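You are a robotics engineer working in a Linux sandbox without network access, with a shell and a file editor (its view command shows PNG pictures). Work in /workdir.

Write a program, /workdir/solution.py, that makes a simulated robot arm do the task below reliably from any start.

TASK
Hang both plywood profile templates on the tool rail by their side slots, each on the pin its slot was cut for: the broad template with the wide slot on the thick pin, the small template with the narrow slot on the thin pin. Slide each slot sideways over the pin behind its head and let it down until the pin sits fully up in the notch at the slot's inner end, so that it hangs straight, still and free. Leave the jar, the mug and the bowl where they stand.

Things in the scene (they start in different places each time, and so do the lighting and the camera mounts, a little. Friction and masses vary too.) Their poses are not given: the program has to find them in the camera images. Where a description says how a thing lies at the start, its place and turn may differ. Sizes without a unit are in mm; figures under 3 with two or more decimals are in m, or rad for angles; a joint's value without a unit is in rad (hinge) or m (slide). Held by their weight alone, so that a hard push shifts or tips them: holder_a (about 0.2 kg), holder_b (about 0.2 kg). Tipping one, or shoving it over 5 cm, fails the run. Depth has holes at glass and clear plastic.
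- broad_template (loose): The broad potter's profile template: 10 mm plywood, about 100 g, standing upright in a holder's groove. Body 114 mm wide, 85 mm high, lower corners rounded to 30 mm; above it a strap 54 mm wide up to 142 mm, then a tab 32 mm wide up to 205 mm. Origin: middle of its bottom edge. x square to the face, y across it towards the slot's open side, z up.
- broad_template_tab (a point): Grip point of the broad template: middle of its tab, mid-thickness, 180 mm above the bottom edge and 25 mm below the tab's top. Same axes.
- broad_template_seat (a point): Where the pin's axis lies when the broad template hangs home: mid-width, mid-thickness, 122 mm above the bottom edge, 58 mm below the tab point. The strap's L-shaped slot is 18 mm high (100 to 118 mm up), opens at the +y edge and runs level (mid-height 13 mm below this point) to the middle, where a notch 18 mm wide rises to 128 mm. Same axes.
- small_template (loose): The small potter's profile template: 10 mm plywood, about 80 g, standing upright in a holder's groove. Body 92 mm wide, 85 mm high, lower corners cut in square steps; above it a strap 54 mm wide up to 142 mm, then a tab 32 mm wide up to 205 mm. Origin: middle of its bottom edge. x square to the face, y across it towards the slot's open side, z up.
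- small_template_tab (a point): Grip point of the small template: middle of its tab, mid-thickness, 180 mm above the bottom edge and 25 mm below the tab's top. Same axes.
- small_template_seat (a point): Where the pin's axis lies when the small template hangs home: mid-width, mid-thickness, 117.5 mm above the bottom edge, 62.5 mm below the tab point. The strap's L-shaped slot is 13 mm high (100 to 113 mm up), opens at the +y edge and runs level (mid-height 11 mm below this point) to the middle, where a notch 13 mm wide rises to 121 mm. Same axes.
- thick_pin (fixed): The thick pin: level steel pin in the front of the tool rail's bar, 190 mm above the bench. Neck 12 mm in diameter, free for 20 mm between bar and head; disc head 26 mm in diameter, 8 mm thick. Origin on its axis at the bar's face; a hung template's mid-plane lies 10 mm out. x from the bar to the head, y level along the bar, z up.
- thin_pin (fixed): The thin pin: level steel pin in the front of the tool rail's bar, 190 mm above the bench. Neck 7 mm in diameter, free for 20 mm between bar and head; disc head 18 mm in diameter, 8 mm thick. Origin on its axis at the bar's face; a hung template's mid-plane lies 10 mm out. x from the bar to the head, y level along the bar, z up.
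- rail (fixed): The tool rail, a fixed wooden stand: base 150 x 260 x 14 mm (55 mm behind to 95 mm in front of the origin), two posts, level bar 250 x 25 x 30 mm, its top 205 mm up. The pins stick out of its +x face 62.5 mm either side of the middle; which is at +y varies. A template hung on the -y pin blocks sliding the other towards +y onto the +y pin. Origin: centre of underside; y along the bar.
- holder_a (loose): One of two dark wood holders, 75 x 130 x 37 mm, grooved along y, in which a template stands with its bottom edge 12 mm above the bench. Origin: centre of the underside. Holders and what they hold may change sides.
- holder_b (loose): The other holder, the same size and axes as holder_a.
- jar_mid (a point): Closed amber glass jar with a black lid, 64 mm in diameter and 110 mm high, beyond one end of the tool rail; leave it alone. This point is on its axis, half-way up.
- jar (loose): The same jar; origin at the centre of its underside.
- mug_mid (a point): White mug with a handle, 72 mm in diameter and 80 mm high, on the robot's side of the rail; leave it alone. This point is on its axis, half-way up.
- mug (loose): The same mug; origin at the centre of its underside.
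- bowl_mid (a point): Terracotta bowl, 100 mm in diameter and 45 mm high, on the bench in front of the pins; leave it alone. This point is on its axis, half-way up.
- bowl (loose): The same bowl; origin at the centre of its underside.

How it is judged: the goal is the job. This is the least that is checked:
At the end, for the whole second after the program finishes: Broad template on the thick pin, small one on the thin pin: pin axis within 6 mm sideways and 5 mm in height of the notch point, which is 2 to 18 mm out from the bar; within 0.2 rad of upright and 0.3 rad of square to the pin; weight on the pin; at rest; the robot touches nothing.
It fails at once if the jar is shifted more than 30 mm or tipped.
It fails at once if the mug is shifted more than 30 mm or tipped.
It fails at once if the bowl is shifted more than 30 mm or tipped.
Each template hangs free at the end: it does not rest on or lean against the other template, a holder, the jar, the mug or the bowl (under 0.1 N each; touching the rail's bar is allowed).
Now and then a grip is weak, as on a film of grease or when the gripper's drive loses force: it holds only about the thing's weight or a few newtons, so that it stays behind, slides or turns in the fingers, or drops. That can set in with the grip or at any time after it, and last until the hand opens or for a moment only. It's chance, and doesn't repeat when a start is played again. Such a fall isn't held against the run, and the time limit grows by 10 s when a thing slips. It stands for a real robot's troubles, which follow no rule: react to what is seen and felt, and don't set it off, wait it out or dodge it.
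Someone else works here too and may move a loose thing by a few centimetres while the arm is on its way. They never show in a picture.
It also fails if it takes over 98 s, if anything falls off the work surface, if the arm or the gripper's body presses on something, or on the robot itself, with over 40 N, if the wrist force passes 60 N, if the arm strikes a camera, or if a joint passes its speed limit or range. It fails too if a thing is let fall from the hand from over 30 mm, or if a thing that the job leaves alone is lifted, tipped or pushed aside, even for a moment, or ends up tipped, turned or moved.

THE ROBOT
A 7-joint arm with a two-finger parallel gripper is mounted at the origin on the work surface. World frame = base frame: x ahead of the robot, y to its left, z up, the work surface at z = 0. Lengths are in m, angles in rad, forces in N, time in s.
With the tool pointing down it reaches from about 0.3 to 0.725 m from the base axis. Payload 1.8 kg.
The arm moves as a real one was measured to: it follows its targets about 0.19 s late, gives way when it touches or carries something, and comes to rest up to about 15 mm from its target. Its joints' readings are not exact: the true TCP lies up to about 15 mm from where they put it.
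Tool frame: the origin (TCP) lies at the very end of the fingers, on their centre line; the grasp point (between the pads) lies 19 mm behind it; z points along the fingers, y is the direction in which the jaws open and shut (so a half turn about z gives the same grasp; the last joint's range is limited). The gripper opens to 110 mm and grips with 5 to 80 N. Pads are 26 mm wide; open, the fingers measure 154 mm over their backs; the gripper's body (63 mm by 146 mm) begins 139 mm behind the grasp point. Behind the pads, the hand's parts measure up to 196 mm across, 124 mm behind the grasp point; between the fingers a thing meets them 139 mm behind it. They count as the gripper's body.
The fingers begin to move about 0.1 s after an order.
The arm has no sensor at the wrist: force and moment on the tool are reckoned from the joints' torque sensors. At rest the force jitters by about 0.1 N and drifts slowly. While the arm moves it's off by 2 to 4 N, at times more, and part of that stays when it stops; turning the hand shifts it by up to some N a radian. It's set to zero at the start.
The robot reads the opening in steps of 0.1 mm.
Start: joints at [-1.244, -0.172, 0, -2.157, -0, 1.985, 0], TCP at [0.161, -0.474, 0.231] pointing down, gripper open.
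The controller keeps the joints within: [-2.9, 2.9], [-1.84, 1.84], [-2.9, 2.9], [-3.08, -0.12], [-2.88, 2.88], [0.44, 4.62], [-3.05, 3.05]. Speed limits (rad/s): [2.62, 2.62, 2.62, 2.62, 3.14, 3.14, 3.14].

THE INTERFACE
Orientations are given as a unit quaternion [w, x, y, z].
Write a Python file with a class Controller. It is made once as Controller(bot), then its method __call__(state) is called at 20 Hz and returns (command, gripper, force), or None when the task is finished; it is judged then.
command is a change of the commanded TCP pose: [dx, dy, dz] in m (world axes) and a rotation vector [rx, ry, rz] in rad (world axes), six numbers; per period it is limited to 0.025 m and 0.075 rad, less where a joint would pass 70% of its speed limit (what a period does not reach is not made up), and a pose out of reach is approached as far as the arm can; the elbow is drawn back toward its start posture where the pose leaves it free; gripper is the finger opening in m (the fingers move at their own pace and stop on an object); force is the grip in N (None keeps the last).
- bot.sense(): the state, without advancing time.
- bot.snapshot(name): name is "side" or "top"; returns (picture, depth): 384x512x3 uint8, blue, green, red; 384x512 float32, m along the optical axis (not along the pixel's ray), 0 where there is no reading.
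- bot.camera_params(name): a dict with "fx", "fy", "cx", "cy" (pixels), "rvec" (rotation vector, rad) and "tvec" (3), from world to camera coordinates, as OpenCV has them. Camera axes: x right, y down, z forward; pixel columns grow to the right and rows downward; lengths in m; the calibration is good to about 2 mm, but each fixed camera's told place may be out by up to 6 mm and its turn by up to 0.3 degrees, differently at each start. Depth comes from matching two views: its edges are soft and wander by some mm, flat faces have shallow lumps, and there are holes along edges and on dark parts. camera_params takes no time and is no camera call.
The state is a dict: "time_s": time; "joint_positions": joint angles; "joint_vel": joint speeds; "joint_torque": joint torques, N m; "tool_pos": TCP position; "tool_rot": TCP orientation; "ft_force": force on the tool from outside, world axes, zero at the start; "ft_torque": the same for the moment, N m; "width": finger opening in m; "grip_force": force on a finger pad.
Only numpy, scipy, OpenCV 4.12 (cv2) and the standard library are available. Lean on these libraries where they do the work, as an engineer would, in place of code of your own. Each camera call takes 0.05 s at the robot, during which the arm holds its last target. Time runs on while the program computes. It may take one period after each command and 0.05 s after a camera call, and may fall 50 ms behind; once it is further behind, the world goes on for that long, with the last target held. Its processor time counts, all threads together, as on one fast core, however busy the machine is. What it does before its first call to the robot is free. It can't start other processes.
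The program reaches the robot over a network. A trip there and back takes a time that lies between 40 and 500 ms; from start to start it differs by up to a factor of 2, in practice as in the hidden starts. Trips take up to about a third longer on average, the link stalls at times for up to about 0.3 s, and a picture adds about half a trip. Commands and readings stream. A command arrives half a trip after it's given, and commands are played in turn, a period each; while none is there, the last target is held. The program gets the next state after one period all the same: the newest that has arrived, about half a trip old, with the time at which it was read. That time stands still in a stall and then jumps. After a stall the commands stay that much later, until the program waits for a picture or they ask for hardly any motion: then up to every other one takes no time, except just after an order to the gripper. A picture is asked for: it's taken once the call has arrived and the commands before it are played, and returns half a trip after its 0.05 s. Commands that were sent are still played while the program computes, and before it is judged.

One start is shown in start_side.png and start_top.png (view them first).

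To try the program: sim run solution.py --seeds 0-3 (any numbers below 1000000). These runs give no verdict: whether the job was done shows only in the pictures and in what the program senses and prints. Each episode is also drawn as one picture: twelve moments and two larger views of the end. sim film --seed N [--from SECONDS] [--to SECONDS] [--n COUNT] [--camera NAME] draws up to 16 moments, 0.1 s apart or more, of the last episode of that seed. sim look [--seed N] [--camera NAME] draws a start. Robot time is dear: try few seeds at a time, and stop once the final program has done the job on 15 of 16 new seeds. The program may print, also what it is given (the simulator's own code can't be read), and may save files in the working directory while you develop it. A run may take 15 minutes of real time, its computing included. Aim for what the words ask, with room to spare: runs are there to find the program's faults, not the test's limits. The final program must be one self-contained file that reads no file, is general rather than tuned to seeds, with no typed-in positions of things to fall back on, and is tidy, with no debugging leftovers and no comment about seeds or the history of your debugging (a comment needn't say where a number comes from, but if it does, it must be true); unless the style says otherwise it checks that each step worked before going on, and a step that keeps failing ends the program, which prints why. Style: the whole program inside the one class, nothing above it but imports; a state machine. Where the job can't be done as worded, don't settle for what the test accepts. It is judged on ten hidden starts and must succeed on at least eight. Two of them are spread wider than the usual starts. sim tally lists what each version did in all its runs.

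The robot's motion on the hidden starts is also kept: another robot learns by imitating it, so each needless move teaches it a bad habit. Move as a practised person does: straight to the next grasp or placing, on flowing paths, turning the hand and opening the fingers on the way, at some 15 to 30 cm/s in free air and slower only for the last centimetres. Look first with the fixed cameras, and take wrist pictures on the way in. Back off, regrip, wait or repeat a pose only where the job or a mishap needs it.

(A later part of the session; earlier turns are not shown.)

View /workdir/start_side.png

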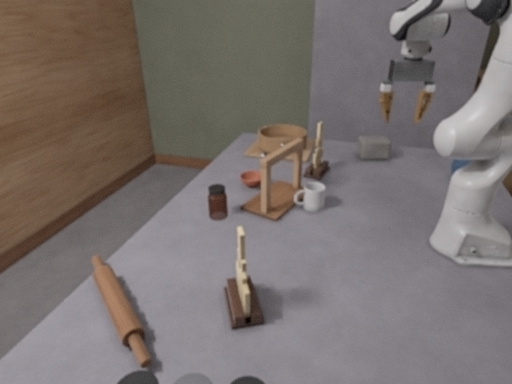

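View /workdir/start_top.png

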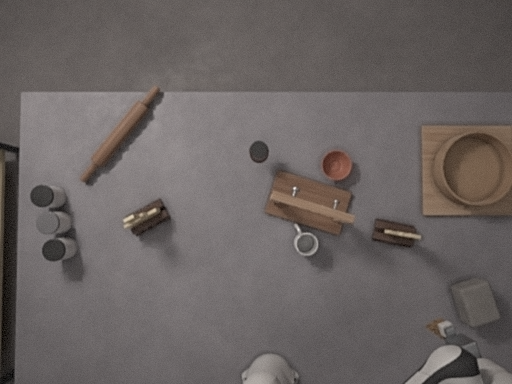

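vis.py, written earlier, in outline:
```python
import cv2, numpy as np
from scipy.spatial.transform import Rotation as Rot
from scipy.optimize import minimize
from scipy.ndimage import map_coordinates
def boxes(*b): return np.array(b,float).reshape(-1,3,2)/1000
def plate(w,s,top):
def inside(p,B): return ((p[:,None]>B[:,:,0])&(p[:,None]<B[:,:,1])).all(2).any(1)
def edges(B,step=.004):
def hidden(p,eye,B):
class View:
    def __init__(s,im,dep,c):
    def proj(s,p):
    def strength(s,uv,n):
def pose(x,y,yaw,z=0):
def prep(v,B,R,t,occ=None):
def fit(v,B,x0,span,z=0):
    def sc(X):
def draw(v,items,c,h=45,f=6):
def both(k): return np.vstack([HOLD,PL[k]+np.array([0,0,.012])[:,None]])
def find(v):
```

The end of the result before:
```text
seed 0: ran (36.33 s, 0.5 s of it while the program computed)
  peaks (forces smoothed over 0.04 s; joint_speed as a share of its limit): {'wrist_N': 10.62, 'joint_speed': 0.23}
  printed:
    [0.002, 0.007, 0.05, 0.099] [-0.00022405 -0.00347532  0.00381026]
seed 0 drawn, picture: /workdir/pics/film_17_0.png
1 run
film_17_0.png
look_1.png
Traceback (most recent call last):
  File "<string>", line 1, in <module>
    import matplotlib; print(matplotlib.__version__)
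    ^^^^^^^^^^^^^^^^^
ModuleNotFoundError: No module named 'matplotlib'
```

```bash
cd /workdir; cat > an.py <<'E'
import pickle,numpy as np,cv2
from scipy.spatial.transform import Rotation as Rot
from vis import *
np.set_printoptions(precision=1,suppress=True,linewidth=200,floatmode='fixed',sign=' ')
log,pics=pickle.load(open('exp.pkl','rb'))
R,t=pose(*pics[-1][1][0])
for i,l in enumerate(log):
    if i%3 and l['tag']!='touch' or i%2 and l['tag']=='touch': continue
    e=(Rot.from_quat(np.roll(l['tool_rot'],-1))*Rot.from_quat(l['cr']).inv()).as_rotvec()
    print(i,l['tag'],'%.2f'%l['time_s'],(l['cp']-t)@R*1e3,(l['tool_pos']-l['cp'])@R*1e3,e@R*1e3,l['ft_force']@R,l['ft_torque']@R*10,'%.1f %.0f'%(l['width']*1e3,l['grip_force']))
rows=[]
for tag,o,st in pics[:-1]:
    col=[]
    for n in('top','side'):
        v=View(*o[n]);c=st['tool_pos'];im=draw(v,[],c,55,3)
        u=v.proj(c);u0=np.clip(u.astype(int),55,[512-55,384-55]);cv2.circle(im,tuple(((u-u0+55.5)*3).astype(int).tolist()),2,(0,255,0),-1);col.append(im)
    rows.append(np.vstack(col))
cv2.imwrite('top.png',np.vstack([np.hstack(rows[:4]),np.hstack(rows[4:8])]))
E
python3 an.py
```

View /workdir/top.png

View /workdir/pics/film_17_0.png

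```text
0  0.00 [-189.6 -628.9  231.6] [ 0.0  0.0  0.0] [ 0.0  0.0  0.0] [ 0.0  0.0  0.0] [-0.0 -0.0 -0.0] 110.4 0
3 hover 1.01 [-185.2 -626.5  231.9] [-4.4 -2.5 -0.3] [-0.0 -0.0  5.9] [ 0.4 -0.4 -0.3] [-0.8 -0.6 -0.3] 110.0 0
6 hover 1.16 [-173.0 -619.6  232.7] [-16.6  -9.3  -1.1] [-0.1 -0.0 22.2] [ 0.4 -0.6 -0.1] [-0.8 -0.7 -0.3] 108.4 0
9 hover 1.32 [-154.3 -609.1  234.0] [-34.2 -19.0  -2.4] [-0.4  0.4 49.4] [-1.9 -0.0 -0.2] [ 0.1  3.0  0.5] 65.2 0
12 hover 1.46 [-130.5 -595.8  235.6] [-52.1 -28.1  -4.0] [-1.6  2.0 75.1] [-0.2 -1.0 -0.9] [-1.7  0.3 -0.4] 60.2 0
15 hover 1.61 [-103.1 -580.4  237.4] [-66.0 -33.1  -5.9] [-3.8  4.7 94.5] [-0.9 -0.8 -2.5] [-1.7  2.2 -0.2] 60.0 0
18 hover 1.76 [ -73.3 -563.7  239.4] [-75.2 -36.0  -6.9] [ -8.7   6.6 109.0] [-1.8  0.8 -2.7] [ 1.2  4.0  0.6] 60.0 0
21 hover 1.91 [ -42.6 -546.4  241.5] [-79.9 -38.7  -6.9] [-15.5   5.3 118.0] [-1.1 -0.1 -2.1] [-0.1  2.6  0.2] 60.0 0
24 hover 2.07 [ -12.4 -529.5  243.5] [-79.0 -39.3  -6.7] [-21.8   0.6 119.3] [-2.1 -1.1 -2.9] [-1.8  4.8 -0.3] 60.0 0
27 hover 2.21 [  16.0 -513.5  245.4] [-78.0 -39.1  -6.9] [-23.6  -4.7 119.3] [-3.8  0.3 -1.2] [ 0.9  6.5  0.6] 60.0 0
30 hover 2.36 [  41.1 -499.4  247.1] [-72.3 -34.6  -6.6] [-19.9  -9.6 111.8] [-1.8 -0.1 -2.2] [-0.3  3.7 -0.0] 60.0 0
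33 hover 2.51 [  61.7 -487.9  248.5] [-63.1 -27.7  -5.9] [-12.9 -15.0  99.1] [ 0.1 -1.1 -0.2] [-1.9 -0.4 -0.6] 60.0 0
36 hover 2.67 [  76.2 -479.7  249.5] [-48.9 -17.7  -5.0] [ -2.9 -20.0  79.4] [-0.4  1.4 -1.4] [ 2.1  1.4  0.5] 60.0 0
39 hover 2.81 [  83.3 -475.7  250.0] [-34.3  -8.4  -4.2] [  4.9 -22.3  59.3] [ 0.1 -0.9 -2.1] [-2.1  1.1 -0.6] 60.0 0
42 hover 2.96 [  83.8 -475.4  250.0] [-17.0   1.0  -3.6] [  8.8 -21.5  36.1] [ 0.6 -0.1 -0.2] [-1.0 -0.8 -0.3] 60.0 0
45 hover 3.11 [  83.8 -475.4  250.0] [-5.2  6.9 -3.7] [ 11.6 -20.2  21.6] [ 1.5  0.7 -1.8] [ 0.1 -1.6 -0.0] 60.0 0
48 hover 3.26 [  83.8 -475.4  250.0] [-0.2  8.4 -4.0] [ 13.8 -19.1  15.9] [ 0.9  0.7  0.4] [ 0.4 -1.8  0.2] 60.0 0
51 hover 3.41 [  83.8 -475.4  250.0] [ 0.1  6.5 -4.1] [ 13.5 -17.6  12.7] [-1.3 -0.1 -0.9] [-0.4  2.3  0.2] 60.0 0
54 hover 3.56 [  83.8 -475.4  250.0] [-0.5  4.9 -3.7] [ 12.1 -16.8  10.3] [-1.5  1.1 -0.8] [ 1.4  2.7  0.8] 60.0 0
57 hover 3.71 [  83.8 -475.4  250.0] [-0.5  4.6 -3.6] [ 10.6 -16.2  10.1] [-0.6  0.6 -1.9] [ 0.6  1.7  0.5] 60.0 0
60 hover 3.86 [  83.8 -475.4  250.0] [-0.5  4.6 -3.6] [  9.3 -15.4  10.3] [-0.5 -0.2 -1.5] [-0.7  1.3 -0.0] 60.0 0
63 hover 4.02 [  83.8 -475.4  250.0] [-0.5  4.3 -3.8] [  8.0 -14.7  10.0] [-1.4  1.3 -1.1] [ 1.7  2.4  0.8] 60.0 0
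66 hover 4.16 [  83.8 -475.4  250.0] [-0.7  3.9 -3.8] [  6.8 -14.2   9.6] [-0.3  1.6 -0.9] [ 2.8  0.7  0.9] 60.0 0
69 hover 4.31 [  83.8 -475.4  250.0] [-0.7  3.6 -3.8] [  5.7 -13.7   9.2] [ 1.1  1.4 -2.2] [ 2.0 -1.0  0.6] 60.0 0
72 down 4.95 [  83.9 -475.5  248.0] [-0.9  3.0 -1.8] [  2.8 -12.3   8.6] [-0.1  0.6 -1.7] [ 0.6  0.9  0.2] 60.0 0
75 down 5.10 [  84.0 -476.0  238.6] [-1.0  3.4  7.6] [  2.8 -12.4   8.5] [-0.2  0.2 -1.5] [ 0.1  0.8  0.2] 60.0 0
78 down 5.25 [  84.1 -476.6  224.2] [-1.3  4.0 21.7] [  2.7 -11.9   8.3] [-0.2 -0.9 -0.9] [-1.5  0.5 -0.3] 60.0 0
81 down 5.40 [  84.3 -477.4  207.9] [-2.0  4.6 34.9] [ 4.3 -7.2  7.8] [ 1.1  0.1 -0.8] [-0.4 -2.0 -0.1] 60.0 0
84 down 5.55 [  84.5 -478.1  192.6] [-3.1  5.2 41.3] [ 9.1  2.6  6.9] [ 0.3  2.2  1.0] [ 3.5 -1.1  1.0] 60.0 0
87 down 5.70 [  84.6 -478.6  181.3] [-2.3  4.6 37.2] [ 11.1   5.9   5.7] [ 1.9 -0.0 -2.0] [-0.6 -3.0 -0.1] 60.0 0
90 down 5.85 [  84.6 -478.8  176.8] [-1.8  4.1 23.8] [ 12.7   8.3   4.6] [ 1.1  1.4 -1.3] [ 1.9 -2.1  0.6] 60.0 0
93 down 6.00 [  84.6 -478.8  176.8] [-1.8  3.6  9.0] [ 13.8  10.2   3.7] [ 1.0  2.1 -2.4] [ 2.9 -1.5  0.9] 60.0 0
96 down 6.15 [  84.6 -478.8  176.8] [-2.1  3.4  0.4] [ 14.1  11.8   3.2] [ 1.7  1.3 -0.6] [ 1.8 -3.5  0.5] 60.0 0
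99 down 6.30 [  84.6 -478.8  176.8] [-2.2  3.3 -1.2] [ 13.3  12.2   3.1] [ 1.7  0.2 -1.0] [-0.1 -3.4 -0.0] 60.0 0
102 down 6.45 [  84.6 -478.8  176.8] [-2.0  3.0 -1.1] [ 12.2  11.7   3.1] [ 1.8  0.5 -0.4] [ 0.3 -3.8  0.0] 60.0 0
105 down 6.60 [  84.6 -478.8  176.8] [-2.0  2.9 -1.1] [ 11.4  11.9   3.0] [ 1.5  0.2 -0.1] [-0.0 -3.3  0.1] 60.0 0
108 down 6.76 [  84.6 -478.8  176.8] [-2.1  2.7 -1.2] [ 10.6  12.3   2.9] [ 0.5  1.2 -0.5] [ 1.7 -1.5  0.5] 60.0 0
111 close 6.91 [  84.6 -478.8  176.8] [-2.1  2.5 -1.2] [  9.9  12.6   2.8] [-0.1  1.6 -0.4] [ 2.3 -0.8  0.7] 60.0 0
114 close 7.55 [  84.6 -478.8  176.8] [-2.2  2.2 -1.2] [  8.6  13.2   2.6] [ 0.4  1.7 -0.7] [ 2.6 -1.3  0.7] 60.0 0
117 close 7.69 [  84.6 -478.8  176.8] [-2.3  2.2 -1.3] [  8.5  13.2   2.5] [ 0.8  2.2 -1.0] [ 3.0 -1.7  0.8] 45.8 0
120 close 7.84 [  84.6 -478.8  176.8] [-2.0  2.0 -1.2] [  7.8  12.6   2.6] [ 1.6  1.4 -0.7] [ 3.0 -3.6  0.3] 7.8 50
123 close 8.00 [  84.6 -478.8  176.8] [-2.0  2.0 -1.2] [  7.2  12.9   2.8] [ 1.5  1.2  0.3] [ 2.3 -3.5  0.2] 7.8 50
126 close 8.14 [  84.6 -478.8  176.8] [-2.0  2.1 -1.3] [  6.9  13.1   3.0] [ 1.8  1.8  0.8] [ 3.7 -4.0  0.5] 7.8 50
129 close 8.29 [  84.6 -478.8  176.8] [-1.9  2.1 -1.3] [  6.4  13.2   3.2] [ 1.4  1.2  1.5] [ 3.0 -3.4  0.1] 7.8 50
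132 close 8.44 [  84.6 -478.8  176.8] [-1.9  2.2 -1.3] [  6.0  13.4   3.4] [ 0.9  1.0  2.2] [ 3.2 -2.8  0.1] 7.8 50
135 close 8.59 [  84.6 -478.8  176.8] [-2.0  1.8 -1.2] [  5.3  13.4   2.9] [ 1.3  0.9 -0.4] [ 1.6 -3.4  0.2] 9.5 7
138 close 8.74 [  84.6 -478.8  176.8] [-2.1  1.6 -1.3] [  4.9  13.6   2.7] [ 1.0  0.6  0.1] [ 1.5 -3.0  0.2] 9.5 7
141 close 8.89 [  84.6 -478.8  176.8] [-2.0  1.6 -1.3] [  4.6  13.8   2.9] [ 0.9  1.0  0.2] [ 2.0 -2.7  0.2] 9.5 7
144 lift 9.53 [  84.6 -478.8  179.1] [-2.0  1.6 -3.5] [  3.6  14.0   3.1] [ 1.1  0.0  0.6] [ 0.7 -3.0 -0.1] 7.5 50
147 lift 9.68 [  84.6 -478.8  189.3] [ -2.0   1.6 -13.8] [  3.6  14.0   3.1] [ 0.9 -0.1  0.7] [ 0.3 -2.9 -0.2] 7.5 50
150 lift 9.83 [  84.6 -478.8  205.0] [ -2.0   1.6 -29.4] [  3.5  14.1   3.1] [ 1.2 -0.2  0.9] [ 0.5 -3.7 -0.2] 7.5 50
153 lift 9.98 [  84.6 -478.8  222.8] [ -1.7   1.1 -46.4] [  2.5  12.8   2.7] [ 1.0 -1.9 -2.0] [-3.5 -2.6 -1.0] 7.5 50
156 lift 10.13 [  84.6 -478.8  239.5] [  0.8  -0.6 -55.2] [-1.6  5.1  1.9] [ 3.2  1.4 -3.3] [ 2.3 -5.6  0.5] 7.5 50
159 lift 10.28 [  84.6 -478.8  252.0] [  1.1  -1.3 -50.9] [-3.4  3.3  1.3] [ 1.4 -0.1 -3.0] [-0.5 -2.1 -0.1] 7.5 50
162 lift 10.43 [  84.6 -478.8  256.8] [  1.2  -1.5 -35.6] [-5.7  0.4  1.0] [ 1.3 -0.4 -4.3] [-0.6 -1.2 -0.1] 7.5 50
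165 lift 10.58 [  84.6 -478.8  256.8] [  1.2  -1.4 -18.7] [-7.4 -1.7  1.0] [ 0.9  0.6 -1.6] [ 1.1 -1.6  0.3] 7.5 50
168 lift 10.74 [  84.6 -478.8  256.8] [ 1.3 -1.6 -8.9] [-8.5 -3.0  0.8] [-0.1  1.1 -1.4] [ 2.1  0.3  0.6] 7.5 50
171 lift 10.88 [  84.6 -478.8  256.8] [ 1.4 -1.7 -7.4] [-8.7 -2.8  0.8] [-0.2  0.7 -0.8] [ 1.2 -0.5  0.4] 7.5 50
174 lift 11.04 [  84.6 -478.8  256.8] [ 1.0 -1.6 -7.6] [-8.3 -1.6  0.6] [ 0.7  0.5 -3.0] [ 0.9 -0.9  0.3] 7.5 50
177 lift 11.18 [  84.6 -478.8  256.8] [ 0.9 -1.6 -7.6] [-8.3 -1.4  0.6] [ 0.3  0.1 -3.5] [ 0.1  0.1 -0.0] 7.5 50
180 lift 11.33 [  84.6 -478.8  256.8] [ 0.9 -1.6 -7.6] [-8.5 -1.3  0.6] [-0.2 -0.2 -3.8] [-0.4  1.0 -0.1] 7.5 50
183 carry 11.48 [  84.6 -477.9  256.8] [ 0.9 -2.5 -7.6] [-8.6 -1.2  1.4] [-0.2 -0.1 -4.0] [-0.3  1.0 -0.1] 7.5 50
186 carry 12.12 [  84.4 -465.3  256.7] [  1.0 -15.2  -7.5] [-8.9 -1.0 12.9] [ 0.6  0.3 -3.9] [ 0.4 -0.2  0.1] 7.5 50
189 carry 12.28 [  84.0 -440.4  256.6] [  1.5 -39.9  -7.3] [-8.9 -0.9 36.1] [-1.4  0.4 -3.4] [ 1.0  2.9  0.5] 7.5 50
192 carry 12.43 [  83.4 -406.5  256.3] [  3.7 -69.3  -7.2] [-8.5  0.1 68.4] [ 1.3 -1.4 -3.4] [-2.4 -2.1 -0.2] 7.5 50
195 carry 12.57 [  82.8 -367.1  256.1] [  8.5 -92.7  -7.1] [-7.3  2.0 89.9] [ 0.9 -0.6 -1.4] [-0.6 -2.0  0.4] 7.5 50
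198 carry 12.72 [  82.1 -325.5  255.8] [  11.7 -102.8   -7.0] [ -3.2   7.3 103.5] [ 0.9 -1.6 -1.8] [-2.6 -2.2 -0.3] 7.5 50
201 carry 12.87 [  81.4 -285.0  255.6] [  12.3 -104.4   -6.1] [   0.3   13.3  111.8] [ 1.0 -1.5 -2.2] [-2.4 -2.4 -0.4] 7.5 50
204 carry 13.02 [  80.8 -248.9  255.3] [ 10.4 -96.2  -4.9] [   1.3   19.5  110.3] [ 2.3 -2.5 -4.4] [-4.3 -3.7 -1.0] 7.5 50
207 carry 13.17 [  80.3 -220.7  255.1] [  7.2 -81.6  -4.0] [ -0.3  24.5 100.3] [-1.9 -1.8 -1.2] [-3.3  1.9 -0.9] 7.5 50
210 carry 13.32 [  80.1 -203.6  255.0] [  4.6 -58.0  -4.0] [-3.6 25.4 80.1] [ 0.2 -1.3 -1.6] [-2.2 -1.6 -0.8] 7.5 50
213 pre 13.47 [  79.9 -199.3  255.0] [  2.6 -32.3  -4.4] [-6.2 25.2 56.0] [ 1.0 -1.1 -2.5] [-2.0 -3.0 -0.8] 7.5 50
216 pre 13.62 [  79.0 -190.3  254.4] [  2.0 -19.4  -4.3] [-7.9 24.9 34.9] [ 1.7 -0.8 -3.9] [-1.4 -3.7 -0.7] 7.5 50
219 pre 13.77 [  77.2 -172.4  253.2] [  3.1 -28.0  -3.5] [-8.6 24.8 24.2] [ 3.0  0.5 -3.8] [ 1.2 -5.9  0.2] 7.5 50
222 pre 13.93 [  74.8 -148.1  251.6] [  5.2 -48.8  -2.4] [-8.8 24.8 18.7] [ 0.7 -2.6 -2.1] [-3.8 -2.2 -0.5] 7.5 50
225 pre 14.07 [  72.0 -119.9  249.8] [  7.4 -66.9  -1.5] [-9.3 24.7 16.3] [ 1.7 -2.9 -2.2] [-4.4 -4.1 -0.6] 7.5 50
228 pre 14.22 [ 69.0 -90.0 247.9] [  8.6 -75.4  -0.9] [-10.0  24.1  16.4] [ 1.1 -1.9 -1.8] [-2.6 -3.4 -0.3] 7.5 50
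231 pre 14.38 [ 66.1 -60.9 246.0] [  7.8 -74.1  -0.3] [-10.7  22.5  17.8] [ 1.9 -1.9 -1.6] [-2.7 -4.8 -0.3] 7.5 50
234 pre 14.52 [ 63.5 -35.1 244.3] [  5.6 -70.9   0.9] [-11.0  20.0  18.4] [ 2.1 -0.8 -2.9] [-0.8 -4.8 -0.1] 7.5 50
237 pre 14.67 [ 61.5 -14.8 243.0] [  1.8 -61.5   2.1] [-10.7  16.5  18.2] [ 1.7  1.8 -0.6] [ 3.8 -4.7  0.9] 7.5 50
240 pre 14.82 [ 60.3  -2.5 242.2] [ -2.9 -46.8   0.8] [-9.4 14.5 17.4] [ 2.0 -1.2 -3.2] [-1.4 -4.3 -0.5] 7.5 50
243 pre 14.97 [  60.0    0.0  242.0] [ -6.4 -26.9  -2.3] [-6.4 11.2 17.0] [ 2.3 -1.3 -1.8] [-2.5 -8.6 -0.0] 7.5 50
246 pre 15.12 [  60.0    0.0  242.0] [ -8.6 -11.2  -4.4] [-3.8 11.3 15.8] [ 0.4  0.2 -2.1] [ 0.6 -1.8 -0.0] 7.5 50
249 pre 15.28 [  60.0    0.0  242.0] [-9.9 -2.9 -5.8] [-2.7 13.3 15.5] [ 2.2 -0.5 -2.5] [-0.5 -4.8 -0.2] 7.5 50
252 pre 15.42 [  60.0    0.0  242.0] [-9.2 -2.5 -6.0] [-2.6 13.1 14.2] [ 0.9 -1.2 -2.9] [-1.4 -2.9 -0.4] 7.5 50
255 pre 15.57 [  60.0    0.0  242.0] [-8.0 -4.4 -5.7] [-3.0 12.2 10.5] [ 3.0 -2.2 -2.7] [-3.0 -6.2 -0.4] 7.5 50
258 pre 15.72 [  60.0    0.0  242.0] [-7.7 -4.9 -5.6] [-3.6 11.8  9.5] [ 4.4  1.2 -2.6] [ 2.6 -8.4  0.9] 7.5 50
261 pre 15.87 [  60.0    0.0  242.0] [-7.7 -4.7 -5.7] [-4.2 11.6  9.9] [ 2.6  1.0 -2.7] [ 2.1 -5.5  0.6] 7.5 50
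264 pre 16.02 [  60.0    0.0  242.0] [-7.7 -4.7 -5.7] [-4.9 11.4 10.2] [ 2.2  1.6 -2.8] [ 3.4 -4.7  0.9] 7.5 50
267 pre 16.18 [  60.0    0.0  242.0] [-7.6 -4.8 -5.7] [-5.5 11.1  9.9] [ 2.1  1.4 -3.0] [ 3.2 -4.4  0.8] 7.5 50
270 pre 16.32 [  60.0    0.0  242.0] [-7.5 -5.0 -5.7] [-6.1 10.9  9.7] [ 0.9  0.7 -1.8] [ 1.9 -2.9  0.4] 7.5 50
273 zup 16.48 [  60.0    0.0  243.0] [-7.5 -5.1 -6.8] [-6.6 10.8  9.5] [ 1.8  1.2 -2.3] [ 2.5 -4.3  0.6] 7.5 50
276 zup 17.11 [  60.0    0.0  244.0] [-7.3 -5.3 -7.8] [-7.6 10.3  9.3] [ 1.6  1.2 -2.3] [ 2.6 -3.8  0.6] 7.5 50
279 zup 17.26 [  60.0    0.0  244.0] [-7.2 -5.3 -7.6] [-7.5 10.0  9.3] [ 1.7  0.1 -3.3] [ 0.7 -3.5  0.2] 7.5 50
282 zup 17.41 [  60.0    0.0  244.0] [-6.3 -5.1 -6.6] [-7.0  7.8  9.1] [ 2.9 -2.2 -2.9] [-3.3 -5.6 -0.5] 7.5 50
285 zup 17.56 [  60.0    0.0  246.0] [-5.8 -5.0 -8.1] [-7.0  6.7  9.0] [ 1.4 -4.0 -4.7] [-5.8 -2.4 -1.4] 7.5 50
288 zup 17.71 [  60.0    0.0  246.0] [-5.8 -5.0 -8.1] [-7.4  6.5  9.0] [ 0.8 -3.4 -5.0] [-4.6 -1.5 -1.2] 7.5 50
291 zup 17.86 [  60.0    0.0  246.0] [-5.1 -4.8 -7.3] [-7.2  4.8  8.9] [ 0.4 -0.4 -4.2] [-0.0 -0.9 -0.2] 7.5 50
294 zup 18.01 [  60.0    0.0  248.0] [-4.5 -4.7 -8.6] [-7.0  3.4  8.8] [ 2.8 -0.5 -1.9] [-0.2 -5.6  0.2] 7.5 50
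297 zup 18.16 [  60.0    0.0  248.0] [-4.4 -4.8 -8.5] [-7.2  3.0  8.6] [ 3.1  0.3 -1.9] [ 1.1 -6.3  0.5] 7.5 50
300 zup 18.32 [  60.0    0.0  248.0] [-4.0 -4.7 -8.1] [-7.2  1.9  8.6] [ 3.5 -2.1 -2.8] [-2.8 -6.5 -0.4] 7.5 50
303 zup 18.47 [  60.0    0.0  249.0] [-3.3 -4.4 -8.2] [-6.7  0.1  8.5] [ 3.2 -1.6 -0.9] [-2.3 -6.9 -0.3] 7.5 50
306 zup 18.61 [  60.0    0.0  250.0] [-3.0 -4.4 -8.9] [-6.8 -0.5  8.4] [ 2.9 -1.4 -0.8] [-1.6 -6.3 -0.2] 7.5 50
309 zup 18.76 [  60.0    0.0  250.0] [-2.9 -4.4 -8.8] [-7.0 -0.9  8.4] [ 2.0 -0.8 -1.7] [-0.9 -4.6 -0.1] 7.5 50
312 zup 18.92 [  60.0    0.0  250.0] [-2.1 -4.2 -7.8] [-6.5 -3.0  8.3] [ 4.3 -1.6 -1.9] [-2.3 -8.3 -0.2] 7.5 50
315 zup 19.06 [  60.0    0.0  252.0] [-1.7 -4.1 -9.3] [-6.4 -3.9  8.3] [ 4.4 -1.9 -2.8] [-2.4 -8.2 -0.2] 7.5 50
318 zup 19.22 [  60.0    0.0  252.0] [-1.6 -4.1 -9.3] [-6.6 -4.1  8.1] [ 4.1 -0.7 -2.6] [-0.8 -7.6  0.2] 7.5 50
321 zup 19.36 [  60.0    0.0  252.0] [-1.0 -3.9 -8.5] [-6.1 -5.7  8.1] [ 1.0 -3.1 -4.5] [-4.4 -1.7 -1.1] 7.5 50
324 zup 19.51 [  60.0    0.0  254.0] [-0.5 -3.7 -9.8] [-5.9 -6.9  8.0] [ 2.4 -0.4 -3.1] [ 0.2 -4.3  0.1] 7.5 50
327 zup 19.66 [  60.0    0.0  254.0] [-0.5 -3.8 -9.7] [-6.0 -7.1  8.0] [ 2.5  1.1 -2.1] [ 2.3 -5.1  0.8] 7.5 50
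330 zup 19.82 [  60.0    0.0  254.0] [-0.6 -3.9 -9.1] [-6.5 -6.5  7.9] [ 2.3 -0.5 -2.2] [-0.2 -4.6  0.1] 7.5 50
333 zup 19.97 [  60.0    0.0  255.0] [-0.3 -3.8 -9.1] [-6.5 -6.9  7.8] [ 1.5  0.2 -1.7] [ 0.9 -3.1  0.2] 7.5 50
336 zup 20.11 [  60.0    0.0  256.0] [-0.2 -3.8 -9.8] [-6.6 -7.2  7.8] [ 1.8  1.2 -1.5] [ 2.6 -3.8  0.8] 7.5 50
339 zup 20.26 [  60.0    0.0  256.0] [-0.3 -3.9 -9.6] [-6.9 -6.9  7.7] [ 2.0  0.9 -2.8] [ 2.0 -3.8  0.5] 7.5 50
342 zup 20.41 [  60.0    0.0  256.0] [-0.2 -3.9 -8.6] [-7.2 -6.7  7.7] [ 2.4 -1.0 -2.5] [-1.3 -4.7 -0.3] 7.5 50
345 zup 20.56 [  60.0    0.0  258.0] [ -0.0  -3.9 -10.0] [-7.1 -7.2  7.6] [ 4.5 -0.4 -3.0] [ 0.1 -7.8  0.3] 7.5 50
348 zup 20.72 [  60.0    0.0  258.0] [-0.0 -3.9 -9.9] [-7.4 -7.1  7.6] [ 4.5  0.4 -3.1] [ 1.5 -8.0  0.7] 7.5 50
351 zup 20.86 [  60.0    0.0  258.0] [-0.1 -4.0 -9.1] [-7.7 -6.6  7.5] [ 2.9 -1.1 -1.9] [-1.1 -5.5 -0.2] 7.5 50
354 zup 21.01 [  60.0    0.0  260.0] [  0.1  -3.9 -10.2] [-7.6 -7.1  7.5] [ 1.5  0.1 -2.7] [ 1.0 -3.0  0.2] 7.5 50
357 zup 21.16 [  60.0    0.0  260.0] [  0.2  -3.9 -10.1] [-7.7 -7.2  7.5] [ 1.7 -0.4 -2.6] [ 0.0 -3.2  0.1] 7.5 50
360 zup 21.31 [  60.0    0.0  260.0] [ 0.0 -4.0 -9.6] [-8.1 -6.6  7.4] [-0.3  0.6 -2.8] [ 1.8 -0.0  0.3] 7.5 50
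363 zup 21.46 [  60.0    0.0  261.0] [ 0.2 -4.0 -9.5] [-8.1 -6.9  7.4] [ 0.9  1.9 -3.1] [ 3.8 -1.7  0.9] 7.5 50
366 zup 21.61 [  60.0    0.0  262.0] [  0.4  -4.0 -10.2] [-8.1 -7.2  7.3] [ 1.7  1.3 -4.0] [ 3.1 -2.9  0.7] 7.5 50
369 zup 21.76 [  60.0    0.0  262.0] [  0.3  -4.0 -10.0] [-8.3 -6.9  7.4] [ 2.2  2.6 -3.8] [ 5.2 -3.9  1.4] 7.5 50
372 zup 21.92 [  60.0    0.0  262.0] [ 0.4 -4.0 -8.9] [-8.5 -6.7  7.2] [ 1.9  0.0 -1.6] [ 0.7 -4.1  0.3] 7.5 50
375 zdown 22.07 [  60.0    0.0  260.0] [ 0.5 -3.9 -6.3] [-8.4 -7.2  7.2] [ 1.3  0.4 -1.7] [ 1.3 -2.7  0.2] 7.5 50
378 zdown 22.21 [  60.0    0.0  260.0] [ 0.5 -4.0 -6.3] [-8.5 -7.1  7.2] [ 1.3  0.3 -2.4] [ 1.3 -2.5  0.3] 7.5 50
381 zdown 22.36 [  60.0    0.0  260.0] [ 0.5 -4.0 -6.3] [-8.6 -7.1  7.2] [ 1.1  0.6 -2.1] [ 1.6 -2.5  0.3] 7.5 50
384 zdown 22.51 [  60.0    0.0  258.0] [ 0.5 -4.0 -4.3] [-8.6 -7.2  7.1] [ 1.2  0.8 -2.2] [ 1.8 -2.6  0.5] 7.5 50
387 zdown 22.66 [  60.0    0.0  258.0] [ 0.5 -4.0 -4.3] [-8.7 -7.2  7.2] [ 1.3  0.4 -2.3] [ 1.4 -2.7  0.3] 7.5 50
390 zdown 22.81 [  60.0    0.0  258.0] [ 0.5 -4.1 -4.4] [-8.8 -7.1  7.1] [ 1.3  1.0 -2.3] [ 2.6 -2.9  0.6] 7.5 50
393 zdown 22.97 [  60.0    0.0  257.0] [ 0.5 -4.1 -3.5] [-9.0 -6.9  7.1] [ 1.7  0.1 -2.0] [ 1.0 -3.7  0.3] 7.5 50
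396 zdown 23.11 [  60.0    0.0  256.0] [ 0.5 -4.1 -2.6] [-9.1 -6.7  7.1] [ 1.9 -0.7 -1.6] [-0.6 -4.0 -0.1] 7.5 50
399 zdown 23.26 [  60.0    0.0  256.0] [ 0.5 -4.1 -2.8] [-9.2 -6.5  7.1] [ 1.2 -0.2 -1.5] [ 0.4 -2.9  0.1] 7.5 50
402 zdown 23.41 [  60.0    0.0  256.0] [ 0.4 -4.1 -3.6] [-9.8 -5.2  7.1] [ 1.8 -0.2 -2.4] [ 0.5 -3.8  0.1] 7.5 50
405 zdown 23.56 [  60.0    0.0  254.0] [ 0.3 -4.2 -2.2] [-10.2  -4.3   7.1] [ 2.5  0.0 -1.7] [ 0.8 -5.0  0.3] 7.5 50
408 zdown 23.71 [  60.0    0.0  254.0] [ 0.3 -4.2 -2.3] [-10.3  -4.1   7.0] [ 2.2 -1.4 -2.0] [-1.8 -4.5 -0.3] 7.5 50
411 zdown 23.86 [  60.0    0.0  254.0] [ 0.2 -4.2 -2.8] [-10.6  -3.3   7.1] [ 2.5 -1.3 -3.0] [-1.4 -4.8 -0.2] 7.5 50
414 zdown 24.01 [  60.0    0.0  252.0] [ 0.2 -4.3 -1.5] [-11.1  -2.2   7.1] [ 1.9 -0.6 -3.7] [ 0.2 -3.5  0.0] 7.5 50
417 zdown 24.16 [  60.0    0.0  252.0] [ 0.1 -4.3 -1.8] [-11.3  -1.8   7.0] [ 3.1 -0.3 -4.0] [ 0.5 -5.2  0.3] 7.5 50
420 zdown 24.31 [  60.0    0.0  252.0] [ 0.1 -4.3 -2.0] [-11.5  -1.4   7.0] [ 3.2 -1.4 -3.4] [-1.4 -5.9 -0.0] 7.5 50
423 zdown 24.46 [  60.0    0.0  251.0] [-0.0 -4.4 -1.8] [-12.0  -0.2   7.1] [ 1.9 -2.0 -2.4] [-2.6 -4.1 -0.6] 7.5 50
426 zdown 24.61 [  60.0    0.0  250.0] [-0.1 -4.4 -1.2] [-12.3   0.5   7.0] [ 1.3  0.6 -1.6] [ 1.5 -3.1  0.4] 7.5 50
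429 zdown 24.76 [  60.0    0.0  250.0] [-0.1 -4.4 -1.3] [-12.4   0.7   7.0] [ 0.2  0.6 -1.6] [ 1.6 -1.5  0.3] 7.5 50
432 zdown 24.92 [  60.0    0.0  250.0] [-0.2 -4.4 -2.1] [-12.8   1.8   7.0] [ 0.6 -0.5 -1.7] [-0.1 -2.1 -0.0] 7.5 50
435 zdown 25.07 [  60.0    0.0  248.0] [-0.2 -4.5 -0.7] [-13.2   2.7   7.1] [ 2.0 -0.7 -2.4] [-0.6 -4.2 -0.1] 7.5 50
438 zdown 25.22 [  60.0    0.0  248.0] [-0.3 -4.5 -0.7] [-13.3   2.8   7.1] [ 1.9 -0.4 -2.6] [ 0.3 -3.9  0.0] 7.5 50
441 zdown 25.37 [  60.0    0.0  248.0] [-0.3 -4.5 -1.3] [-13.7   3.7   7.0] [ 2.4 -0.1 -2.2] [ 0.6 -5.1  0.3] 7.5 50
444 zdown 25.51 [  60.0    0.0  246.0] [-0.4 -4.6  0.0] [-14.1   4.8   7.0] [ 2.1 -0.4 -0.6] [-0.1 -5.1  0.1] 7.5 50
447 zdown 25.66 [  60.0    0.0  246.0] [-0.5 -4.6 -0.2] [-14.3   5.3   7.0] [ 2.5 -0.5 -0.8] [-0.3 -5.8  0.0] 7.5 50
450 zdown 25.81 [  60.0    0.0  246.0] [-0.7 -4.7 -0.6] [-14.6   5.9   7.0] [ 1.7 -0.8 -0.3] [-0.8 -4.6 -0.2] 7.5 50
453 zdown 25.97 [  60.0    0.0  245.0] [-1.2 -4.9 -0.6] [-15.3   7.7   7.0] [ 2.8 -1.3 -0.1] [-1.6 -6.8 -0.1] 7.5 50
456 zdown 26.12 [  60.0    0.0  244.0] [-1.3 -4.9  0.1] [-15.5   8.2   7.0] [ 2.6 -0.3  0.8] [-0.0 -6.8  0.2] 7.5 50
459 zdown 26.26 [  60.0    0.0  244.0] [-1.4 -5.0 -0.1] [-15.7   8.5   7.0] [ 2.5 -0.5  0.1] [-0.3 -6.1  0.1] 7.5 50
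462 zdown 26.42 [  60.0    0.0  244.0] [-2.1 -5.3 -1.2] [-16.5  10.6   7.0] [ 0.8 -2.1 -1.3] [-2.8 -2.7 -0.7] 7.5 50
465 zdown 26.57 [  60.0    0.0  242.0] [-2.3 -5.4  0.3] [-16.9  11.5   7.0] [ 1.2 -1.9 -1.3] [-2.4 -3.6 -0.6] 7.5 50
468 zdown 26.71 [  60.0    0.0  242.0] [-2.3 -5.4  0.2] [-17.0  11.6   7.0] [ 1.3 -2.0 -1.7] [-2.6 -3.5 -0.6] 7.5 50
471 zdown 26.87 [  60.0    0.0  242.0] [-2.8 -5.6 -0.6] [-17.5  12.9   7.1] [ 1.5 -2.8 -2.0] [-3.8 -4.0 -0.8] 7.5 50
474 touch 26.92 [  58.0    0.0  242.0] [-0.9 -5.6 -1.0] [-17.7  13.3   7.0] [ 1.7 -2.3 -2.3] [-3.0 -4.1 -0.7] 7.5 50
476 touch 26.92 [  56.0    0.0  242.0] [ 1.1 -5.6 -1.0] [-17.7  13.3   7.0] [ 1.7 -2.3 -2.3] [-3.0 -4.1 -0.7] 7.5 50
478 touch 27.21 [  54.0    0.0  242.0] [ 3.0 -5.7 -1.6] [-17.9  13.9   7.1] [ 2.3 -0.2 -2.6] [ 0.8 -5.2  0.3] 7.5 50
480 touch 27.32 [  52.0    0.0  242.0] [ 5.0 -5.7 -1.6] [-17.9  13.8   7.1] [ 2.7 -0.1 -2.8] [ 0.9 -5.7  0.3] 7.5 50
482 touch 27.41 [  50.0    0.0  242.0] [ 7.0 -5.7 -1.6] [-17.9  13.9   7.1] [ 3.0  0.4 -2.1] [ 1.9 -6.3  0.7] 7.5 50
484 touch 27.52 [  48.0    0.0  242.0] [ 8.5 -5.4 -2.1] [-18.2  14.6   7.8] [ 2.3  0.4 -1.1] [ 1.4 -5.5  0.4] 7.5 50
486 touch 27.61 [  46.0    0.0  242.0] [ 9.8 -5.1 -3.0] [-18.7  15.7   8.8] [ 1.4  0.3 -1.9] [ 1.7 -3.8  0.4] 7.5 50
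488 touch 27.71 [  44.0    0.0  242.0] [10.9 -4.6 -4.1] [-19.2  17.0  10.2] [ 2.1 -0.4 -2.0] [ 0.3 -5.3  0.1] 7.5 50
490 touch 27.81 [  42.0    0.0  242.0] [12.0 -4.2 -5.1] [-19.8  18.4  11.5] [ 0.6 -2.2 -1.4] [-3.1 -2.5 -0.9] 7.5 50
492 touch 27.92 [  40.0    0.0  242.0] [12.9 -3.8 -6.2] [-20.3  19.5  12.8] [ 1.1  0.1 -1.6] [ 1.2 -3.4  0.2] 7.5 50
494 touch 28.02 [  38.0    0.0  242.0] [13.5 -3.7 -6.6] [-20.6  20.1  13.9] [ 1.5 -0.4 -1.8] [ 0.2 -4.2  0.0] 7.5 50
496 touch 28.12 [  36.0    0.0  242.0] [13.8 -3.7 -6.6] [-20.9  20.4  15.1] [ 1.5  0.1 -1.2] [ 1.1 -4.5  0.3] 7.5 50
498 touch 28.21 [  34.0    0.0  242.0] [14.1 -3.8 -6.4] [-20.9  20.3  15.8] [ 1.5 -0.2 -3.3] [ 0.7 -3.5 -0.0] 7.5 50
500 touch 28.31 [  32.0    0.0  242.0] [14.1 -4.0 -6.1] [-21.1  20.2  16.1] [ 2.1 -0.3 -2.0] [ 0.7 -5.1  0.2] 7.5 50
502 touch 28.41 [  30.0    0.0  242.0] [14.1 -4.1 -5.9] [-21.2  20.1  16.2] [ 3.5  0.2 -2.2] [ 1.4 -7.4  0.5] 7.5 50
504 touch 28.52 [  28.0    0.0  242.0] [13.9 -4.1 -5.8] [-21.3  20.0  16.2] [ 3.6 -1.2 -2.3] [-0.8 -7.5  0.0] 7.5 50
506 touch 28.62 [  26.0    0.0  242.0] [13.9 -4.2 -5.8] [-21.5  20.1  16.2] [ 3.6  0.9 -2.5] [ 2.5 -7.6  0.8] 7.5 50
508 touch 28.71 [  24.0    0.0  242.0] [14.0 -4.3 -5.8] [-21.6  20.1  16.2] [ 3.2  2.1 -2.2] [ 4.7 -6.9  1.3] 7.5 50
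510 touch 28.81 [  22.0    0.0  242.0] [14.0 -4.4 -5.9] [-21.8  20.2  16.2] [ 1.0  1.9 -3.0] [ 4.5 -2.6  0.9] 7.5 50
512 touch 28.91 [  20.0    0.0  242.0] [14.1 -4.4 -5.9] [-22.0  20.2  16.2] [ 1.8 -0.5 -1.3] [-0.1 -5.0  0.1] 7.5 50
514 touch 29.01 [  18.0    0.0  242.0] [14.1 -4.5 -5.9] [-22.1  20.2  16.1] [ 2.3 -0.5 -1.3] [-0.2 -5.4  0.1] 7.5 50
516 touch 29.11 [  16.0    0.0  242.0] [14.1 -4.6 -5.9] [-22.2  20.2  16.1] [ 2.1 -2.7 -2.4] [-3.3 -5.1 -0.7] 7.5 50
518 touch 29.21 [  14.0    0.0  242.0] [14.1 -4.7 -5.8] [-22.4  20.2  16.0] [ 1.7 -1.6 -2.7] [-1.6 -4.0 -0.4] 7.5 50
520 touch 29.32 [  12.0    0.0  242.0] [15.0 -4.5 -5.7] [-21.5  17.6  15.7] [ 4.0 -0.3 -3.2] [  0.3 -10.2   0.3] 7.5 50
522 touch 29.41 [  10.0    0.0  242.0] [16.8 -4.4 -5.4] [-20.1  14.3  15.1] [ 4.4 -0.6 -4.1] [  0.1 -11.4   0.1] 7.5 50
524 touch 29.52 [   8.0    0.0  242.0] [18.5 -4.4 -5.3] [-18.8  11.0  14.5] [ 4.2 -1.1 -3.1] [ -1.6 -13.3  -0.1] 7.5 50
526 touch 29.61 [   6.0    0.0  242.0] [20.2 -4.4 -5.3] [-17.7   8.2  13.9] [ 4.3 -0.6 -4.6] [ -0.8 -13.4   0.0] 7.5 50
528 touch 29.72 [   4.0    0.0  242.0] [21.9 -4.3 -5.2] [-16.4   5.0  13.3] [ 6.6 -0.3 -4.8] [ -0.5 -18.9   0.4] 7.5 50
530 touch 29.81 [   2.0    0.0  242.0] [23.6 -4.3 -5.1] [-15.2   2.2  12.8] [ 5.7  1.1 -4.0] [  1.3 -18.8   0.7] 7.5 50
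532 touch 29.91 [   0.0    0.0  242.0] [25.3 -4.2 -4.9] [-14.0  -0.9  12.2] [ 5.4  0.5 -4.0] [  0.2 -19.4   0.5] 7.5 50
534 touch 30.01 [ -2.0   0.0 242.0] [27.0 -4.2 -4.7] [-12.7  -4.0  11.6] [ 7.5 -0.1 -3.4] [ -1.0 -24.5   0.4] 7.5 50
536 touch 30.11 [ -4.0   0.0 242.0] [28.6 -4.0 -4.5] [-11.4  -7.1  11.1] [ 8.3 -1.7 -3.3] [ -4.0 -27.1  -0.2] 7.5 50
538 touch 30.15 [ -6.0   0.0 242.0] [30.5 -4.0 -4.5] [-10.9  -8.4  10.8] [ 8.8 -0.4 -2.7] [ -1.8 -28.8   0.4] 7.5 50
540 touch 30.15 [ -8.0   0.0 242.0] [32.5 -4.0 -4.5] [-10.9  -8.4  10.8] [ 8.8 -0.4 -2.7] [ -1.8 -28.8   0.4] 7.5 50
543 hold 30.46 [ -8.0   0.0 242.0] [31.8 -3.7 -3.9] [ -6.8 -18.2   9.2] [12.3 -1.2 -4.2] [ -3.9 -37.8   0.4] 7.5 50
546 hold 30.62 [ -8.0   0.0 242.0] [31.5 -3.7 -3.8] [ -4.8 -22.9   9.1] [13.2 -1.4 -3.8] [ -4.8 -41.5   0.1] 7.5 50
549 hold 30.76 [ -8.0   0.0 242.0] [31.2 -3.6 -3.7] [ -3.0 -27.1   8.7] [11.9 -1.5 -2.8] [ -5.4 -41.3  -0.1] 7.5 50
552 hold 30.92 [ -8.0   0.0 242.0] [31.0 -3.5 -3.5] [ -1.6 -30.5   8.7] [12.3 -2.3 -2.4] [ -6.6 -42.4  -0.5] 7.5 50
555 hold 31.06 [ -8.0   0.0 242.0] [31.0 -3.5 -3.4] [ -1.2 -31.5   8.7] [12.8 -2.5 -3.0] [ -7.0 -42.8  -0.5] 7.5 50
558 hold 31.21 [ -8.0   0.0 242.0] [31.0 -3.5 -3.4] [ -1.1 -31.7   8.7] [12.7 -2.4 -3.0] [ -6.9 -42.9  -0.5] 7.5 50
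561 hold 31.36 [ -8.0   0.0 242.0] [31.0 -3.5 -3.4] [ -1.1 -31.7   8.7] [13.0 -2.4 -2.9] [ -7.0 -43.1  -0.5] 7.5 50
564 back 32.02 [ -6.0   0.0 242.0] [29.0 -3.5 -3.4] [ -1.0 -31.6   8.7] [13.0 -2.4 -2.8] [ -7.0 -43.5  -0.4] 7.5 50
567 back 32.17 [ -3.0   0.0 242.0] [26.0 -3.5 -3.4] [ -1.0 -31.6   8.7] [13.0 -2.4 -2.8] [ -7.1 -43.3  -0.5] 7.5 50
570 back 32.31 [   0.0    0.0  242.0] [23.0 -3.5 -3.4] [ -1.0 -31.7   8.5] [12.7 -1.8 -2.8] [ -5.2 -41.6  -0.3] 7.5 50
573 back 32.47 [   3.0    0.0  242.0] [20.1 -3.6 -3.4] [ -0.9 -31.7   8.4] [11.6 -1.4 -2.6] [ -3.4 -38.6  -0.2] 7.5 50
576 back 32.61 [   6.0    0.0  242.0] [17.1 -3.7 -3.4] [ -0.9 -31.7   8.2] [11.2 -1.9 -2.0] [ -4.0 -37.0  -0.6] 7.5 50
579 back 32.76 [   9.0    0.0  242.0] [14.1 -3.8 -3.4] [ -0.9 -31.6   8.0] [10.5 -1.4 -0.5] [ -2.5 -35.2  -0.7] 7.5 50
582 back 32.91 [  12.0    0.0  242.0] [11.2 -3.9 -3.3] [ -0.8 -31.7   7.8] [ 8.9 -1.2 -1.1] [ -1.3 -31.7  -0.9] 7.5 50
585 back 33.07 [  15.0    0.0  242.0] [ 8.3 -4.0 -3.3] [ -0.8 -31.8   7.5] [ 8.3 -0.4 -1.0] [  0.7 -29.7  -0.9] 7.5 50
588 back 33.21 [  18.0    0.0  242.0] [ 5.8 -3.9 -3.3] [ -0.6 -31.9   7.2] [ 6.9 -0.4 -0.1] [  0.1 -22.4  -0.5] 7.5 50
591 back 33.36 [  21.0    0.0  242.0] [ 3.1 -3.9 -3.3] [ -0.6 -31.9   7.0] [ 5.9 -0.0  0.4] [  0.5 -16.7  -0.1] 7.5 50
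594 back 33.51 [  24.0    0.0  242.0] [ 0.3 -4.0 -3.3] [ -1.4 -30.1   6.8] [ 3.5  0.5 -0.7] [  1.9 -10.8  -0.2] 7.5 50
597 back 33.66 [  27.0    0.0  242.0] [-2.4 -4.1 -3.7] [ -3.0 -26.2   6.3] [ 3.7 -0.1 -2.4] [ 1.1 -9.3 -0.1] 7.5 50
600 hold 33.81 [  27.0    0.0  242.0] [-2.0 -4.5 -4.7] [ -5.2 -21.0   5.2] [ 2.4  0.0 -0.8] [ 0.6 -6.3  0.0] 7.5 50
603 hold 33.96 [  27.0    0.0  242.0] [-1.5 -5.0 -5.8] [ -7.5 -15.4   4.1] [ 1.8 -1.7 -1.5] [-2.2 -3.7 -0.6] 7.5 50
606 hold 34.11 [  27.0    0.0  242.0] [-1.3 -5.1 -6.8] [ -9.0 -11.7   3.7] [ 1.7 -0.3 -1.3] [-0.1 -3.9  0.1] 7.5 50
609 hold 34.26 [  27.0    0.0  242.0] [-1.2 -5.1 -7.0] [ -9.5 -10.7   3.6] [ 1.9 -0.5 -1.3] [-0.1 -4.2  0.1] 7.5 50
```

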